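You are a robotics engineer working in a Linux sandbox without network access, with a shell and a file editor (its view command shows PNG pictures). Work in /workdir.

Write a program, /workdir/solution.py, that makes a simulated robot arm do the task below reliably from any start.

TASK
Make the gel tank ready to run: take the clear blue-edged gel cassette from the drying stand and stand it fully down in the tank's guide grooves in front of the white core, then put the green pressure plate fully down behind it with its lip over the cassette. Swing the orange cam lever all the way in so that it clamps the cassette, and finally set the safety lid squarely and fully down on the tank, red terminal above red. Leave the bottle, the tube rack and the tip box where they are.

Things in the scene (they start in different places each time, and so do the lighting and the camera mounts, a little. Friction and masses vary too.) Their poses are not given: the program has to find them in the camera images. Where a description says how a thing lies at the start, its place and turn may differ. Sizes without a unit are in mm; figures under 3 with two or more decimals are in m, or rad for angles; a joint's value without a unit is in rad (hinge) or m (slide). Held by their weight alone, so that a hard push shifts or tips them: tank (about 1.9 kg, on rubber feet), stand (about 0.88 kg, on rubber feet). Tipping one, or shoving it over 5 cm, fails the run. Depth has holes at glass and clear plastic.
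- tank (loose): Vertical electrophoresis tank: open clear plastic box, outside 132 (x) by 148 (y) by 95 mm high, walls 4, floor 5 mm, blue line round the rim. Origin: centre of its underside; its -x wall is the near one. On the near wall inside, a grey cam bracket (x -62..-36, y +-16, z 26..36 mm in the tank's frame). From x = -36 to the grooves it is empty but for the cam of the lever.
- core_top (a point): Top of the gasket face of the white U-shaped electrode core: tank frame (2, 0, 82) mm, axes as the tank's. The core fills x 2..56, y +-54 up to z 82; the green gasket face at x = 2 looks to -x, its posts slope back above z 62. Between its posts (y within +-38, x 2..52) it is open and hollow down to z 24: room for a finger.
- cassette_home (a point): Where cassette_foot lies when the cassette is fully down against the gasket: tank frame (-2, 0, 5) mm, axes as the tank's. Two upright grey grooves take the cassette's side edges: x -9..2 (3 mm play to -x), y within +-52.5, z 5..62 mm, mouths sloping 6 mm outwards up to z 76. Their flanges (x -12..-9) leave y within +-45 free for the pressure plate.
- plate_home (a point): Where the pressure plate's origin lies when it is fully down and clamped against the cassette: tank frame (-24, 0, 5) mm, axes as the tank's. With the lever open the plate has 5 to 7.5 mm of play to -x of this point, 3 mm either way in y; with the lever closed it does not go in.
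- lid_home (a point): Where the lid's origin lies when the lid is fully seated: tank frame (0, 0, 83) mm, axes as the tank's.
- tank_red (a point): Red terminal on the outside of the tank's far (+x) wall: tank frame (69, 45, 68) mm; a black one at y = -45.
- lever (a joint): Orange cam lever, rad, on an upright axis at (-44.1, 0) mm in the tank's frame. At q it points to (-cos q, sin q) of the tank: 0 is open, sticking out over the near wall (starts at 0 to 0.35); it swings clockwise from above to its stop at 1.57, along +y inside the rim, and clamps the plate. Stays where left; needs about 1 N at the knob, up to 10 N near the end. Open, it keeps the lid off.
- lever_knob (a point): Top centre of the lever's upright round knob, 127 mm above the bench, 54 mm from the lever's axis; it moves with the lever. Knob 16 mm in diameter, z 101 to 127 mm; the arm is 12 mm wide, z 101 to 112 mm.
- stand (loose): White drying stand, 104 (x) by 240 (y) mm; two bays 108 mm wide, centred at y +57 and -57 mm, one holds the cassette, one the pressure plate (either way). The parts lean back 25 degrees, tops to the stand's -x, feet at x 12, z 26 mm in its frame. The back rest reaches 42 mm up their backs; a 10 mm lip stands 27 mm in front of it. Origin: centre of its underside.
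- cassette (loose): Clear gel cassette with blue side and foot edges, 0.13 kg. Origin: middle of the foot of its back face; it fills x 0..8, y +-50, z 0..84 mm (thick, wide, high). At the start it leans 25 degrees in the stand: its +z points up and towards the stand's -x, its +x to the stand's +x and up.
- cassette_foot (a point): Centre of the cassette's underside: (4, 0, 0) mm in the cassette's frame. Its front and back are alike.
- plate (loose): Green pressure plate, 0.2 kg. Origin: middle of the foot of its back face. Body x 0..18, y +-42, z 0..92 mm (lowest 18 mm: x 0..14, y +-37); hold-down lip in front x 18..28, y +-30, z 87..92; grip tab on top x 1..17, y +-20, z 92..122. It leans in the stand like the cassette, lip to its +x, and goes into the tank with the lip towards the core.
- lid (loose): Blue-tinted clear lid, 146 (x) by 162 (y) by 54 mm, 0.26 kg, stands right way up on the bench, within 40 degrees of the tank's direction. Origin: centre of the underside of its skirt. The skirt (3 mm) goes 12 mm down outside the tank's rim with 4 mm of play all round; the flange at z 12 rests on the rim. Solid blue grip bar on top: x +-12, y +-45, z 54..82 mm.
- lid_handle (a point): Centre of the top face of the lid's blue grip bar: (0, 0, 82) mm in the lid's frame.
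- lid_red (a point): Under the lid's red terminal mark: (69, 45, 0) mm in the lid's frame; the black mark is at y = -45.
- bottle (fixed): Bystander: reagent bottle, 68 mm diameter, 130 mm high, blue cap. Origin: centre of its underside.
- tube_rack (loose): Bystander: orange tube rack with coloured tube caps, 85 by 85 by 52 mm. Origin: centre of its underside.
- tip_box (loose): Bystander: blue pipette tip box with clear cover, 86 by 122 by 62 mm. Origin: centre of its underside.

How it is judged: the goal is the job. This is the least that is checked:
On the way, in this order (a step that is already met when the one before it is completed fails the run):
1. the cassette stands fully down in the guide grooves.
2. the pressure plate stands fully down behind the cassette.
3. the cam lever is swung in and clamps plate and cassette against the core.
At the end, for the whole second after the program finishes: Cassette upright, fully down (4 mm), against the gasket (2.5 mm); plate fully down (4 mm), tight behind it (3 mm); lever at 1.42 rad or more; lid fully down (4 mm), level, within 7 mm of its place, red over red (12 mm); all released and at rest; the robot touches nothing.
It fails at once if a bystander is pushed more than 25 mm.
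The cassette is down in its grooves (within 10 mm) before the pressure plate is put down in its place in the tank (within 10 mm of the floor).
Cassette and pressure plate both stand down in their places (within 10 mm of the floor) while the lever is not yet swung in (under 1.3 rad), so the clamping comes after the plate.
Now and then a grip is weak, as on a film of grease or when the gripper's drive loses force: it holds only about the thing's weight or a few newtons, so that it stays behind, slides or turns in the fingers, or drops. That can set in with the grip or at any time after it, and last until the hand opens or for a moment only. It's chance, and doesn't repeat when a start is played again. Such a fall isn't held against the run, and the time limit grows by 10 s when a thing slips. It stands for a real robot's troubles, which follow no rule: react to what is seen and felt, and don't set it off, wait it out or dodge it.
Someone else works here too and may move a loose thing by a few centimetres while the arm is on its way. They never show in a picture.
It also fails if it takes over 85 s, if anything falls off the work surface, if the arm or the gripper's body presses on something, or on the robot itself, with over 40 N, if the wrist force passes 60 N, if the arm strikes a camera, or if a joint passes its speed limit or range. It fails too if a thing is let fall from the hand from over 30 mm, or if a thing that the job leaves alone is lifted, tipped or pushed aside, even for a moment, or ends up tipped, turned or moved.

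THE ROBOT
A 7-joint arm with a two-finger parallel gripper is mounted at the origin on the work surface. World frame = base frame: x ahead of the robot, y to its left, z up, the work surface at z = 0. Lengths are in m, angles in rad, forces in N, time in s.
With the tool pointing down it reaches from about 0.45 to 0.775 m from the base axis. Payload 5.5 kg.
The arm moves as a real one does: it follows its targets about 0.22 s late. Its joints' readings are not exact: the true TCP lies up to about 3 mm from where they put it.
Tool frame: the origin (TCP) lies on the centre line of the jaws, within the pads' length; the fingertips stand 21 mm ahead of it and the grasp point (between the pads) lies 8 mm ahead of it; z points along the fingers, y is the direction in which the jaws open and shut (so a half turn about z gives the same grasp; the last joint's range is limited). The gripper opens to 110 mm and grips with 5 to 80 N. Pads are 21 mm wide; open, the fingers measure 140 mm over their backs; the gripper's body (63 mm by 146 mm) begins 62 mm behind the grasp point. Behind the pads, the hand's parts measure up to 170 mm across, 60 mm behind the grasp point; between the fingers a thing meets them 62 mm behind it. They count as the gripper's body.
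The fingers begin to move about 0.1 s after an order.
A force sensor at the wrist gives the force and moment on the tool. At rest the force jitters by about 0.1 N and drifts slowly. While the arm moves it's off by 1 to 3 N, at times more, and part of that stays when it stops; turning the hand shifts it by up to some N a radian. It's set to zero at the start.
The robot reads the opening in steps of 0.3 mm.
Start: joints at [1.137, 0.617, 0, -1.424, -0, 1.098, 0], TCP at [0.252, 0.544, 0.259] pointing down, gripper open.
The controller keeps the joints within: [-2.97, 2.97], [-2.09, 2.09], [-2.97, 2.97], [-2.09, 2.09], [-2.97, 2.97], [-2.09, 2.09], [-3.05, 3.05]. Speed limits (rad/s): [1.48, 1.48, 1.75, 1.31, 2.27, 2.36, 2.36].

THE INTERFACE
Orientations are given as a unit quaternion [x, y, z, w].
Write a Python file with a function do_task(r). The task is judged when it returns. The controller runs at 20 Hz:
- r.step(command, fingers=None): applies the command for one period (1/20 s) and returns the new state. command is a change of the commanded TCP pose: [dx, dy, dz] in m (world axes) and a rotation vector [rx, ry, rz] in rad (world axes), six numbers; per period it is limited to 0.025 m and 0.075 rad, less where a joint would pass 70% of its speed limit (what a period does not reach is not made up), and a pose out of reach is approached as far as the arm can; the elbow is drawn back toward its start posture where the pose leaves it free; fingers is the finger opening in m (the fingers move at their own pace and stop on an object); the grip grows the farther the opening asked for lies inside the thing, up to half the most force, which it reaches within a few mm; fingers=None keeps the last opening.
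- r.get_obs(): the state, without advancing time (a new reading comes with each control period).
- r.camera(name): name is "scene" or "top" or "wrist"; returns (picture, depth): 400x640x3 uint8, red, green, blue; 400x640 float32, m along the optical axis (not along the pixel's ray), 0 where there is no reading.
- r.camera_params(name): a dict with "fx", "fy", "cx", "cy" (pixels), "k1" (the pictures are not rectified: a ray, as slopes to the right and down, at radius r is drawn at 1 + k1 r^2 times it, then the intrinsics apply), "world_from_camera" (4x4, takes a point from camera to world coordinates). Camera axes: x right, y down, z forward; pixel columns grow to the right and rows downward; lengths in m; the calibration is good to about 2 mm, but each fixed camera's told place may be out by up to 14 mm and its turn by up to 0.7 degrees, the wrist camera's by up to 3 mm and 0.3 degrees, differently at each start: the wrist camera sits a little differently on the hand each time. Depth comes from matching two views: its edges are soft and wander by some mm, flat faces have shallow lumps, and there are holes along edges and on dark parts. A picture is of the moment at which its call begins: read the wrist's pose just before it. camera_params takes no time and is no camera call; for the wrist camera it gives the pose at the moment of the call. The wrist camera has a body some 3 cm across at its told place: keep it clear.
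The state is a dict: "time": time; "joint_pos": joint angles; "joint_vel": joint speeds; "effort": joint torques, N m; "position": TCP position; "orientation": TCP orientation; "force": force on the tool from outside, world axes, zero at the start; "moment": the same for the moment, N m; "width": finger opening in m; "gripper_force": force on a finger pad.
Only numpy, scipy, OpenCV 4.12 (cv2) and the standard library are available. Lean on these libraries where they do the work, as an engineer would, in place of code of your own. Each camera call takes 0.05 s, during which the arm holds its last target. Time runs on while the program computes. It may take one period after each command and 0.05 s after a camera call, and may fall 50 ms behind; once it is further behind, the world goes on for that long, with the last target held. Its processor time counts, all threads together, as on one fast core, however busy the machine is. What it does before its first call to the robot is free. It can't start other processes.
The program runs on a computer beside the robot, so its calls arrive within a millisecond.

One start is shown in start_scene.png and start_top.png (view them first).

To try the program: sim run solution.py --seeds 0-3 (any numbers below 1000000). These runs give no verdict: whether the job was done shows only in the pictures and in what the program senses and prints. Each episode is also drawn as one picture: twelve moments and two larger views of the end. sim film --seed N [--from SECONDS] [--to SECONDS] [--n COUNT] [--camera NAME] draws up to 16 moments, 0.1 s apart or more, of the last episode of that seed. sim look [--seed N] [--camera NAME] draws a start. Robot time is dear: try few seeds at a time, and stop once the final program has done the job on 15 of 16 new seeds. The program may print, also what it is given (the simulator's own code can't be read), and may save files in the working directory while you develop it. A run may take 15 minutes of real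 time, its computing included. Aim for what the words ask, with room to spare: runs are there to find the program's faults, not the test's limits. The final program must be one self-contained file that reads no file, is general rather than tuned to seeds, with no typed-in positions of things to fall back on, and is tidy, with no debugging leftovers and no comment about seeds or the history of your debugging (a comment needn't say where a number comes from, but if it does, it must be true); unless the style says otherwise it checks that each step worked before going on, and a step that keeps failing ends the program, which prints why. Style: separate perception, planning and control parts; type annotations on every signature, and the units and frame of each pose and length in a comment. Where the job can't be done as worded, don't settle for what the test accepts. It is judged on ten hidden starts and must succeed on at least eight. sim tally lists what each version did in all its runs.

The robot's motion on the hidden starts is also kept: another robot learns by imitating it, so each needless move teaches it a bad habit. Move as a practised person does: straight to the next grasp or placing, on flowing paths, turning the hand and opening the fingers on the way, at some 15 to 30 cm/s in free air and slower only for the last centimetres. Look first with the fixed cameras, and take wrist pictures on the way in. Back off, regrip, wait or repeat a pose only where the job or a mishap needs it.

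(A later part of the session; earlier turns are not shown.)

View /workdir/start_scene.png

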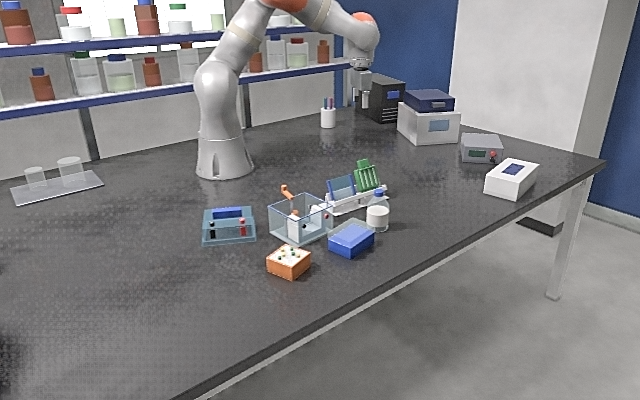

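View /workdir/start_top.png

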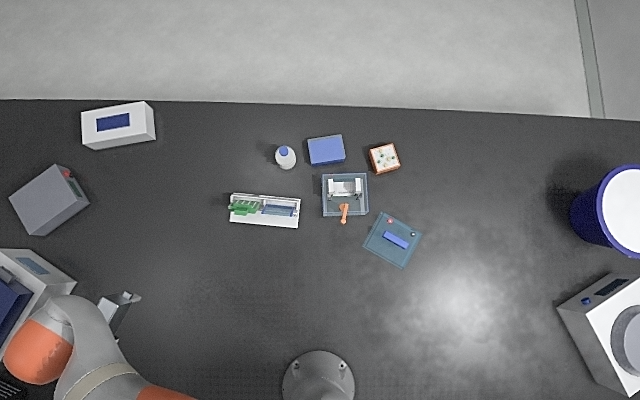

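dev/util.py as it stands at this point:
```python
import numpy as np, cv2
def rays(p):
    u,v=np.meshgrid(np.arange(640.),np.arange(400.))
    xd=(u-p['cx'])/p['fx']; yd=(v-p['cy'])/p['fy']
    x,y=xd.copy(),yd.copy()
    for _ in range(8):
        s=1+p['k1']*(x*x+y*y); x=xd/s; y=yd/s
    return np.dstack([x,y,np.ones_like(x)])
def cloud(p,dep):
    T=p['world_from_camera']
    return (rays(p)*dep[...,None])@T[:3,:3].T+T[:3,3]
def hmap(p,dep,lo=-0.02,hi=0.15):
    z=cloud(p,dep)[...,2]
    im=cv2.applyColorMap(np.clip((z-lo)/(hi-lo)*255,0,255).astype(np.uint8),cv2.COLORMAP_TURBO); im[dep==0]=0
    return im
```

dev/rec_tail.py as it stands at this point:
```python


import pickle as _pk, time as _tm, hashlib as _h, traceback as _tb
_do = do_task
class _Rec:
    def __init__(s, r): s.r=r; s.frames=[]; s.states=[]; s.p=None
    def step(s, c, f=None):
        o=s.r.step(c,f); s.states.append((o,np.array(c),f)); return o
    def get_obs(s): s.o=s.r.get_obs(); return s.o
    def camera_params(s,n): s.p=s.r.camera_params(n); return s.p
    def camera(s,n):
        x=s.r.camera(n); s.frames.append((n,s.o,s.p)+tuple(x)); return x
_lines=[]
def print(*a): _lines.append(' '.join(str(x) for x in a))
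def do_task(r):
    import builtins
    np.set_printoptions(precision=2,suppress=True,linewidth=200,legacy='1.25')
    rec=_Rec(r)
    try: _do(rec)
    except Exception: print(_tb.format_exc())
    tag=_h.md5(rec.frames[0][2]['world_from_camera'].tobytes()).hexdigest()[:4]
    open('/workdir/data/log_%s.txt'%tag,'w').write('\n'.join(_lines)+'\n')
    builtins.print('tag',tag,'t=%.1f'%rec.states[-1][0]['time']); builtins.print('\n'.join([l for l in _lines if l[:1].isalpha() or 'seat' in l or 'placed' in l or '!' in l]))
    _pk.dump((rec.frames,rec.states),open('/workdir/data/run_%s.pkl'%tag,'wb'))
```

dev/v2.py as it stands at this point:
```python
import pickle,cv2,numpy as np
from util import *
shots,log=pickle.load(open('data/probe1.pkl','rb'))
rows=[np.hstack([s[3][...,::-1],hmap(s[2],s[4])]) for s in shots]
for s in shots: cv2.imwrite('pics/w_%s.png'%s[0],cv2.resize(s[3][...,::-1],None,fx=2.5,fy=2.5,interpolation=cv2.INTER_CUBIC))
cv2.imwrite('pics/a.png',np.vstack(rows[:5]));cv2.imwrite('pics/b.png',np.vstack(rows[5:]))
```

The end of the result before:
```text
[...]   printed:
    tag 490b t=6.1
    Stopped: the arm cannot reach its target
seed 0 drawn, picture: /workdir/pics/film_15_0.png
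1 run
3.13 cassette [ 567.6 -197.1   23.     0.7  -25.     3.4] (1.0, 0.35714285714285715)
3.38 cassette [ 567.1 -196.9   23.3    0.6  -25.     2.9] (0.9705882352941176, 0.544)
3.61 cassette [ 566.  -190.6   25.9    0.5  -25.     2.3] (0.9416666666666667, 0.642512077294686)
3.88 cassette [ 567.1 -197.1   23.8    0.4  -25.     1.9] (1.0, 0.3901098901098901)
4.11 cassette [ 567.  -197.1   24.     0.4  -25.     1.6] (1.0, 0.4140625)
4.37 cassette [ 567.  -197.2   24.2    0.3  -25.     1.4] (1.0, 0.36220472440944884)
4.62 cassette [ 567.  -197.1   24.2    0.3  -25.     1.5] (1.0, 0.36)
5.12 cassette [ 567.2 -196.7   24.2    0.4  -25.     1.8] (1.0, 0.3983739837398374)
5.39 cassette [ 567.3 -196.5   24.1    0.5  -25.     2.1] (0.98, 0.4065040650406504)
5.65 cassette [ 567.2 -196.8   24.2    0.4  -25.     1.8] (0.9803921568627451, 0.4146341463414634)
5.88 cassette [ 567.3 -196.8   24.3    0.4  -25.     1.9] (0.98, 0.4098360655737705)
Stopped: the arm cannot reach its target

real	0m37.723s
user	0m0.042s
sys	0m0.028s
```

```bash
cd /workdir; cat > dev/tr.py <<'E'
import pickle,sys,numpy as np
from scipy.spatial.transform import Rotation as R
np.set_printoptions(precision=2,suppress=True,linewidth=220)
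fr,st=pickle.load(open('data/run_%s.pkl'%sys.argv[1],'rb')); a,b=float(sys.argv[2]),float(sys.argv[3]); k=int(sys.argv[4]) if len(sys.argv)>4 else 1
for o,c,f in st[::k]:
    if a<=o['time']<=b: print('%.2f'%o['time'],(o['position']*1000).round(1),'cmd',(c[:3]*1000).round(1),(c[3:]*100).round(1),'F',o['force'].round(1),'w %.1f/%.1f g %.1f'%(o['width']*1000,f*1000,o['gripper_force']),o['joint_pos'] if len(sys.argv)>5 else '')
E
cat > dev/fr.py <<'E'
import pickle,sys,numpy as np,cv2
from util import hmap
fr,st=pickle.load(open('data/run_%s.pkl'%sys.argv[1],'rb')); T=[]
for t in sys.argv[2:]:
    d=t.endswith('d'); t=float(t.rstrip('d')); f=min(fr,key=lambda f:abs(f[1]['time']-t)); im=hmap(f[2],f[4],-0.02,0.25) if d else f[3][...,::-1].copy(); cv2.putText(im,'%.2f'%f[1]['time'],(5,20),0,0.6,(0,255,255),2); T.append(im)
while len(T)%3: T.append(T[0]*0)
cv2.imwrite('pics/a.png',np.vstack([np.hstack(T[i:i+3]) for i in range(0,len(T),3)]))
E
python3 dev/tr.py 490b 0 7 1 j; python3 dev/fr.py 490b 3.1 3.4 3.6 3.9 4.2 5.5
```

View /workdir/pics/a.png

```text
0.28 [252.2 544.4 258.5] cmd [ 2.  -5.5 -0.4] [ 0.  -0.3  0.3] F [0.1 0.1 0.1] w 110.5/109.9 g 0.0 [ 1.14  0.62 -0.   -1.42 -0.    1.1  -0.  ]
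0.33 [252.4 544.  258.5] cmd [  7.1 -19.1  -1.5] [ 0.  -1.1  1.2] F [-0.6  1.9  0.2] w 110.5/108.0 g 0.0 [ 1.14  0.62 -0.   -1.43 -0.    1.1  -0.  ]
0.48 [256.3 533.8 257.7] cmd [  6.7 -18.   -1.4] [-0.  -1.1  1.1] F [ 0.4  0.  -0.1] w 108.2/106.2 g 0.0 [ 1.13  0.6  -0.   -1.46 -0.    1.08 -0.02]
0.53 [257.9 529.4 257.4] cmd [  8.6 -23.4  -1.8] [-0.  -1.5  1.6] F [-1.   2.9 -0.5] w 108.2/103.6 g 0.0 [ 1.12  0.59 -0.   -1.47 -0.01  1.07 -0.02]
0.58 [260.5 522.8 256.8] cmd [  8.3 -22.5  -1.7] [-0.  -1.2  1.2] F [-2.   2.9 -0.4] w 106.8/101.6 g 0.0 [ 1.12  0.58 -0.   -1.49 -0.01  1.06 -0.03]
0.68 [268.5 503.1 255.4] cmd [  7.3 -19.6  -1.5] [-0.1 -1.2  1.2] F [-0.5 -0.2  0.2] w 102.7/99.7 g 0.0 [ 1.1   0.55 -0.01 -1.54 -0.02  1.03 -0.06]
0.73 [272.5 492.9 254.7] cmd [  4.8 -13.1  -1. ] [-0.  -0.8  0.8] F [-1.1  0.8 -0.1] w 101.9/98.3 g 0.0 [ 1.09  0.54 -0.01 -1.57 -0.02  1.02 -0.08]
0.78 [276.8 481.7 253.8] cmd [  4.8 -13.1  -1. ] [-0.  -0.8  0.8] F [-1.2  1.   0.2] w 100.5/97.0 g 0.0 [ 1.08  0.52 -0.02 -1.6  -0.03  1.   -0.1 ]
0.83 [281.4 469.8 252.9] cmd [  7.3 -19.6  -1.5] [-0.1 -1.2  1.2] F [-1.1  0.5  0.2] w 99.0/95.1 g 0.0 [ 1.06  0.5  -0.02 -1.63 -0.03  0.99 -0.12]
0.98 [295.1 433.5 250.2] cmd [  7.3 -19.6  -1.5] [-0.1 -1.2  1.2] F [ 0.2 -1.8 -0.7] w 95.3/93.1 g 0.0 [ 1.02  0.45 -0.03 -1.72 -0.05  0.93 -0.18]
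1.03 [298.4 424.2 249.4] cmd [  8.6 -23.4  -1.8] [-0.2 -1.5  1.6] F [-0.7  2.3  0.7] w 95.3/90.5 g 0.0 [ 1.01  0.44 -0.03 -1.74 -0.06  0.92 -0.19]
1.08 [302.5 413.2 248.6] cmd [  8.3 -22.5  -1.7] [-0.1 -1.2  1.2] F [-1.4  3.4  0.4] w 93.8/88.5 g 0.0 [ 1.    0.43 -0.04 -1.76 -0.06  0.91 -0.21]
1.23 [317.9 372.9 245.5] cmd [  7.3 -19.6  -1.5] [-0.1 -1.2  1.2] F [ 0.6 -1.7 -0.4] w 89.0/86.5 g 0.0 [ 0.95  0.38 -0.05 -1.85 -0.08  0.85 -0.29]
1.28 [321.6 362.4 244.7] cmd [  8.5 -23.4  -1.8] [-0.2 -1.5  1.6] F [-1.4  1.7  0.3] w 88.7/83.9 g 0.0 [ 0.94  0.37 -0.06 -1.87 -0.08  0.84 -0.31]
1.33 [326.  350.5 243.7] cmd [  8.6 -23.4  -1.8] [-0.2 -1.2  1.2] F [-2.1  3.  -0.1] w 87.2/81.9 g 0.0 [ 0.92  0.35 -0.06 -1.89 -0.09  0.82 -0.34]
1.48 [342.1 307.9 240.4] cmd [  7.4 -20.   -1.5] [-0.2 -1.2  1.2] F [ 0.7 -1.7  0.1] w 82.4/80.0 g 0.0 [ 0.86  0.31 -0.08 -1.97 -0.1   0.77 -0.43]
1.53 [345.9 296.9 239.5] cmd [  8.6 -23.4  -1.8] [-0.3 -1.5  1.6] F [-1.4  2.  -0.2] w 82.1/77.3 g 0.0 [ 0.84  0.3  -0.09 -1.98 -0.11  0.75 -0.46]
1.58 [350.5 284.6 238.5] cmd [  8.4 -22.6  -1.8] [-0.2 -1.2  1.2] F [-1.3  3.1  0.5] w 80.6/75.4 g 0.0 [ 0.82  0.29 -0.09 -2.   -0.11  0.73 -0.49]
1.68 [362.4 254.9 236.3] cmd [  7.3 -19.6  -1.5] [-0.2 -1.2  1.2] F [-0.1 -1.7 -0.5] w 76.3/73.4 g 0.0 [ 0.77  0.27 -0.11 -2.04 -0.11  0.7  -0.57]
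1.73 [368.2 241.2 235.5] cmd [  4.9 -13.2  -1. ] [-0.2 -0.8  0.8] F [-0.6  0.4 -0.4] w 75.8/72.1 g 0.0 [ 0.74  0.26 -0.12 -2.06 -0.11  0.68 -0.61]
1.78 [374.8 227.9 234.9] cmd [  4.9 -13.6  -1.1] [-0.2 -0.8  0.8] F [-2.   0.2 -0.6] w 74.3/70.8 g 0.0 [ 0.72  0.26 -0.12 -2.07 -0.11  0.67 -0.65]
1.83 [381.8 215.  234.5] cmd [  7.3 -20.5  -1.6] [-0.3 -1.2  1.2] F [-0.8  0.3 -0.3] w 72.9/68.8 g 0.0 [ 0.69  0.25 -0.13 -2.08 -0.11  0.65 -0.69]
1.93 [396.8 189.  234. ] cmd [  7.2 -20.8  -1.7] [-0.3 -1.2  1.2] F [ 1.2 -1.1  0.3] w 69.7/66.8 g 0.0 [ 0.63  0.25 -0.14 -2.09 -0.1   0.63 -0.79]
1.98 [403.6 177.  233.8] cmd [  4.  -16.5  -1.8] [-0.2 -0.8  0.8] F [-0.7  0.5 -0.1] w 69.2/65.5 g 0.0 [ 0.6   0.25 -0.15 -2.09 -0.1   0.62 -0.83]
2.03 [410.7 164.4 233.5] cmd [  4.3 -14.8  -1.4] [-0.2 -0.8  0.8] F [0.4 1.2 0.2] w 67.7/64.2 g 0.0 [ 0.57  0.25 -0.15 -2.09 -0.09  0.61 -0.88]
2.08 [417.8 151.  233.1] cmd [  6.5 -21.4  -2. ] [-0.3 -1.2  1.2] F [-0.5  0.6  0.2] w 66.3/62.2 g 0.0 [ 0.54  0.25 -0.16 -2.09 -0.08  0.6  -0.93]
2.23 [436.6 111.4 231.4] cmd [  6.3 -21.4  -2.1] [-0.3 -1.2  1.1] F [ 0.4 -1.3  0.1] w 62.6/60.2 g 0.0 [ 0.44  0.26 -0.17 -2.09 -0.05  0.57 -1.08]
2.28 [440.8 101.4 230.8] cmd [  5.  -24.3  -3. ] [-0.5 -1.5  1.5] F [-0.2  1.8  0.4] w 62.3/57.6 g 0.0 [ 0.41  0.26 -0.17 -2.09 -0.04  0.56 -1.12]
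2.33 [445.3  90.3 230.1] cmd [  7.  -23.9  -2.3] [-0.4 -1.2  1.1] F [-0.3  2.8  0.2] w 60.8/55.6 g 0.0 [ 0.38  0.26 -0.17 -2.09 -0.03  0.55 -1.16]
2.43 [454.8  64.8 228.1] cmd [  7.2 -23.7  -2.3] [-0.4 -1.2  1.1] F [ 0.4 -1.1 -0.7] w 56.8/53.7 g 0.0 [ 0.31  0.27 -0.16 -2.09 -0.    0.53 -1.27]
2.48 [458.8  52.8 227.1] cmd [  2.2 -17.2  -2.5] [-0.3 -0.8  0.8] F [-0.7  0.5 -0.1] w 56.0/52.4 g 0.0 [ 0.28  0.27 -0.16 -2.09  0.01  0.52 -1.32]
2.53 [462.7  40.4 225.9] cmd [  3.7 -15.3  -1.7] [-0.3 -0.8  0.8] F [-1.7  0.9  0.5] w 54.5/51.0 g 0.0 [ 0.24  0.28 -0.16 -2.09  0.03  0.5  -1.37]
2.58 [466.5  27.  224.5] cmd [  6.2 -22.1  -2.2] [-0.4 -1.2  1.1] F [-0.4  0.8  0.2] w 53.1/49.1 g 0.0 [ 0.2   0.28 -0.15 -2.09  0.04  0.49 -1.42]
2.73 [476.2 -11.4 220.4] cmd [  6.5 -21.8  -2.1] [-0.4 -1.2  1.1] F [ 0.3 -1.3 -1.1] w 49.4/47.1 g 0.0 [ 0.09  0.3  -0.13 -2.08  0.1   0.46 -1.58]
2.78 [478.4 -20.8 219.4] cmd [  6.2 -24.1  -2.6] [-0.6 -1.5  1.5] F [ 0.1  0.9 -1.2] w 49.1/44.5 g 0.0 [ 0.06  0.31 -0.12 -2.08  0.11  0.46 -1.62]
2.83 [481.  -30.6 218.3] cmd [  7.3 -23.8  -2.2] [-0.4 -1.2  1.1] F [-0.6  1.8  0.2] w 47.9/42.5 g 0.0 [ 0.03  0.31 -0.12 -2.08  0.12  0.45 -1.66]
2.93 [487.4 -52.8 216.1] cmd [  7.5 -23.8  -2.2] [-0.5 -1.2  1.1] F [ 0.  -0.6 -0.1] w 43.6/40.5 g 0.0 [-0.04  0.33 -0.09 -2.06  0.16  0.44 -1.75]
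2.98 [490.5 -63.3 215. ] cmd [  5.9 -24.1  -2.8] [-0.3 -0.8  0.7] F [-0.8  0.4  0.3] w 42.8/39.3 g 0.0 [-0.08  0.34 -0.08 -2.06  0.17  0.43 -1.79]
3.03 [493.9 -74.5 213.9] cmd [  5.  -17.9  -3.2] [-0.3 -0.6  0.6] F [-0.5  0.9  0.9] w 41.3/38.2 g 0.0 [-0.11  0.35 -0.07 -2.05  0.19  0.43 -1.84]
3.08 [497.7 -87.1 212.5] cmd [  5.1 -17.2  -6.2] [-0.3 -0.7  0.7] F [-0.3  2.2  0.9] w 39.9/37.0 g 0.0 [-0.16  0.36 -0.06 -2.03  0.2   0.42 -1.89]
3.23 [ 508.8 -125.8  205.8] cmd [  3.  -12.3  -8.8] [-0.2 -0.4  0.6] F [ 0.2 -2.4 -0.6] w 37.3/36.2 g 0.0 [-0.27  0.4  -0.02 -1.99  0.24  0.41 -2.02]
3.28 [ 511.2 -135.1  203.3] cmd [ -0.4  -2.6 -14.7] [-0.1 -0.1  0.8] F [-0.2 -0.5  1.3] w 37.0/36.0 g 0.0 [-0.3   0.42 -0.01 -1.98  0.25  0.41 -2.05]
3.33 [ 513.4 -143.6  199.3] cmd [  0.6 -11.5 -13.2] [-0.   0.   0.8] F [ 0.2 -0.9  1.9] w 36.4/36.0 g 0.0 [-0.33  0.43  0.01 -1.98  0.26  0.4  -2.08]
3.51 [ 517.3 -167.5  176.5] cmd [ -1.5  -1.  -11.3] [ 0.  -0.   0.8] F [-0.  -1.  -1.5] w 35.9/36.0 g 0.0 [-0.42  0.5   0.05 -1.96  0.29  0.36 -2.18]
3.56 [ 517.6 -171.4  171.4] cmd [  0.8  -3.9 -16.3] [ 0.  -0.   0.7] F [-0.1 -1.3  1. ] w 35.9/36.0 g 0.0 [-0.43  0.51  0.06 -1.95  0.3   0.35 -2.2 ]
3.73 [ 517.8 -180.3  148.8] cmd [ 1.6  0.4 -7.3] [ 0. -0.  0.] F [-0.7 -0.4 -1.3] w 35.9/36.0 g 0.0 [-0.48  0.56  0.1  -1.95  0.31  0.31 -2.25]
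3.78 [ 517.9 -181.5  144.1] cmd [ 3.6  1.3 -8.1] [-0.   0.  -0.2] F [-0.9 -0.9  0.5] w 35.9/36.0 g 0.0 [-0.49  0.57  0.11 -1.95  0.31  0.3  -2.26]
3.83 [ 518.5 -182.3  139.2] cmd [ 2.8  1.4 -5.9] [-0.   0.  -0.2] F [-0.9 -0.7  0.7] w 35.9/36.0 g 0.0 [-0.5   0.58  0.11 -1.95  0.31  0.29 -2.27]
4.01 [ 523.  -181.8  122.7] cmd [ 2.7  0.8 -5.7] [-0.   0.  -0.4] F [-0.4  0.5 -0.8] w 35.9/36.0 g 0.0 [-0.5   0.63  0.12 -1.94  0.31  0.25 -2.27]
4.06 [ 524.1 -181.5  119.6] cmd [ 3.5 -0.6 -7.3] [ 0.  -0.  -0.6] F [-0.8 -0.   0.7] w 35.9/36.0 g 0.0 [-0.5   0.63  0.12 -1.93  0.31  0.25 -2.27]
4.22 [ 528.7 -181.1  108.8] cmd [ 1.2 -1.  -2.4] [ 0.  -0.  -0.4] F [ 0.2 -0.1 -0.2] w 35.9/36.0 g 0.0 [-0.49  0.66  0.12 -1.92  0.31  0.23 -2.27]
4.27 [ 529.8 -181.1  106.3] cmd [ 0.5 -1.  -1.1] [ 0.  -0.  -0.3] F [-0.2 -0.  -0.3] w 35.9/36.0 g 0.0 [-0.49  0.67  0.12 -1.92  0.31  0.22 -2.26]
4.32 [ 530.8 -181.3  104.1] cmd [ 0.6 -2.2 -0.2] [-0.  -0.  -0.1] F [-0.3  0.5 -0.5] w 35.9/36.0 g 0.0 [-0.49  0.67  0.12 -1.92  0.31  0.22 -2.26]
4.47 [ 533.  -183.3   99.7] cmd [-0.   0.   0.1] [-0.   0.  -0.2] F [-0.1  0.3 -0.6] w 35.9/36.0 g 0.0 [-0.49  0.69  0.12 -1.91  0.31  0.22 -2.25]
4.53 [ 533.3 -183.9   99.1] cmd [ 0.2 -0.9 -0. ] [-0.  -0.5  0.2] F [-0.3  0.3 -0.3] w 35.9/36.0 g 0.0 [-0.49  0.69  0.12 -1.91  0.3   0.21 -2.25]
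4.58 [ 533.6 -184.3   98.6] cmd [-0.  -0.   0.1] [ 0.  -0.  -0.1] F [-0.3  0.2 -0.3] w 35.9/36.0 g 0.0 [-0.49  0.69  0.12 -1.91  0.3   0.21 -2.25]
4.67 [ 534.  -185.1   98.1] cmd [-0. -0.  0.] [ 0. -0. -0.] F [-0.5  0.  -0.4] w 35.9/36.0 g 0.0 [-0.5   0.69  0.13 -1.91  0.3   0.21 -2.25]
4.72 [ 534.1 -185.3   98. ] cmd [ 0.2 -0.6 -0.1] [-0.  -0.3  0.2] F [-0.3  0.1 -0.2] w 35.9/36.0 g 0.0 [-0.5   0.69  0.13 -1.91  0.3   0.21 -2.25]
4.78 [ 534.2 -185.6   97.9] cmd [ 0. -0. -0.] [-0. -0.  0.] F [-0.6 -0.1 -0. ] w 35.9/36.0 g 0.0 [-0.5   0.69  0.13 -1.91  0.3   0.21 -2.25]
4.83 [ 534.3 -185.8   97.9] cmd [ 1.5 -5.3 -0.6] [-0.  -2.6  2. ] F [-0.6  0.3 -0.3] w 35.9/36.0 g 0.0 [-0.5   0.69  0.13 -1.91  0.29  0.21 -2.25]
4.92 [ 534.8 -187.3   97.6] cmd [-0. -0. -0.] [ 0. -0.  0.] F [-0.4  0.1 -0.2] w 35.9/36.0 g 0.0 [-0.52  0.7   0.15 -1.91  0.29  0.2  -2.26]
4.97 [ 535.  -188.3   97.4] cmd [ 0.1 -0.5 -0. ] [-0.  -0.2  0.1] F [-0.5 -0.3 -0.6] w 35.9/36.0 g 0.0 [-0.53  0.7   0.16 -1.91  0.29  0.19 -2.27]
5.03 [ 535.2 -189.2   97.3] cmd [ 0.  -0.2 -0. ] [-0.  -0.1  0.1] F [-0.5 -0.  -0.4] w 35.9/36.0 g 0.0 [-0.54  0.7   0.17 -1.91  0.29  0.19 -2.27]
5.08 [ 535.4 -189.9   97.2] cmd [ 0.  -0.1 -0. ] [-0.  -0.1  0.1] F [-0.3 -0.3 -0.5] w 35.9/36.0 g 0.0 [-0.55  0.7   0.18 -1.91  0.28  0.19 -2.27]
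5.24 [ 535.7 -191.3   97.1] cmd [ 0.1 -0.  -0. ] [-0.  -0.1  0.2] F [-0.6 -0.1 -0. ] w 35.9/36.0 g 0.0 [-0.57  0.7   0.19 -1.91  0.28  0.18 -2.28]
5.29 [ 535.8 -191.5   97.1] cmd [0.1 0.1 0. ] [-0.  -0.   0.2] F [-0.5 -0.1 -0. ] w 35.9/36.0 g 0.0 [-0.57  0.71  0.19 -1.91  0.28  0.18 -2.28]
5.34 [ 535.9 -191.6   97.1] cmd [0.1 0.  0. ] [-0.  -0.   0.1] F [-0.5 -0.  -0.1] w 35.9/36.0 g 0.0 [-0.57  0.71  0.2  -1.91  0.27  0.18 -2.28]
5.50 [ 536.1 -191.7   97.1] cmd [ 0.1  0.  -0. ] [-0.  -0.   0.2] F [-0.7 -0.  -0.3] w 35.9/36.0 g 0.0 [-0.58  0.71  0.2  -1.91  0.27  0.18 -2.28]
5.55 [ 536.1 -191.7   97.1] cmd [ 0.1 -0.  -0. ] [-0.  -0.   0.1] F [-0.4 -0.   0.2] w 35.9/36.0 g 0.0 [-0.58  0.71  0.2  -1.91  0.27  0.17 -2.28]
5.60 [ 536.2 -191.7   97.1] cmd [ 0. -0. -0.] [-0.  -0.   0.1] F [-0.7 -0.2 -0.2] w 35.9/36.0 g 0.0 [-0.58  0.71  0.2  -1.91  0.26  0.17 -2.28]
5.78 [ 536.3 -191.7   97. ] cmd [-0. -0. -0.] [-0.   0.  -0.1] F [-0.4  0.   0.1] w 35.9/36.0 g 0.0 [-0.58  0.71  0.21 -1.91  0.26  0.18 -2.28]
5.83 [ 536.3 -191.7   97. ] cmd [-0. -0.  0.] [-0.  -0.  -0.2] F [-0.4  0.  -0.2] w 35.9/36.0 g 0.0 [-0.59  0.71  0.21 -1.91  0.26  0.18 -2.28]
5.98 [ 536.3 -191.8   97. ] cmd [ 0.  -0.   0.1] [ 0.  -0.  -0.1] F [-0.6  0.1 -0.2] w 35.9/36.0 g 0.0 [-0.59  0.71  0.21 -1.91  0.25  0.17 -2.28]
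6.03 [ 536.3 -191.8   97. ] cmd [ 0. -0.  0.] [ 0. -0.  0.] F [-0.3  0.1 -0.2] w 35.9/36.0 g 0.0 [-0.59  0.71  0.21 -1.91  0.25  0.17 -2.28]
6.08 [ 536.3 -191.8   97.1] cmd [ 1.4 -5.1 -0.4] [-0.  -2.6  2. ] F [-0.4  0.4 -0.2] w 35.9/36.0 g 0.0 [-0.59  0.71  0.21 -1.91  0.25  0.17 -2.28]
```

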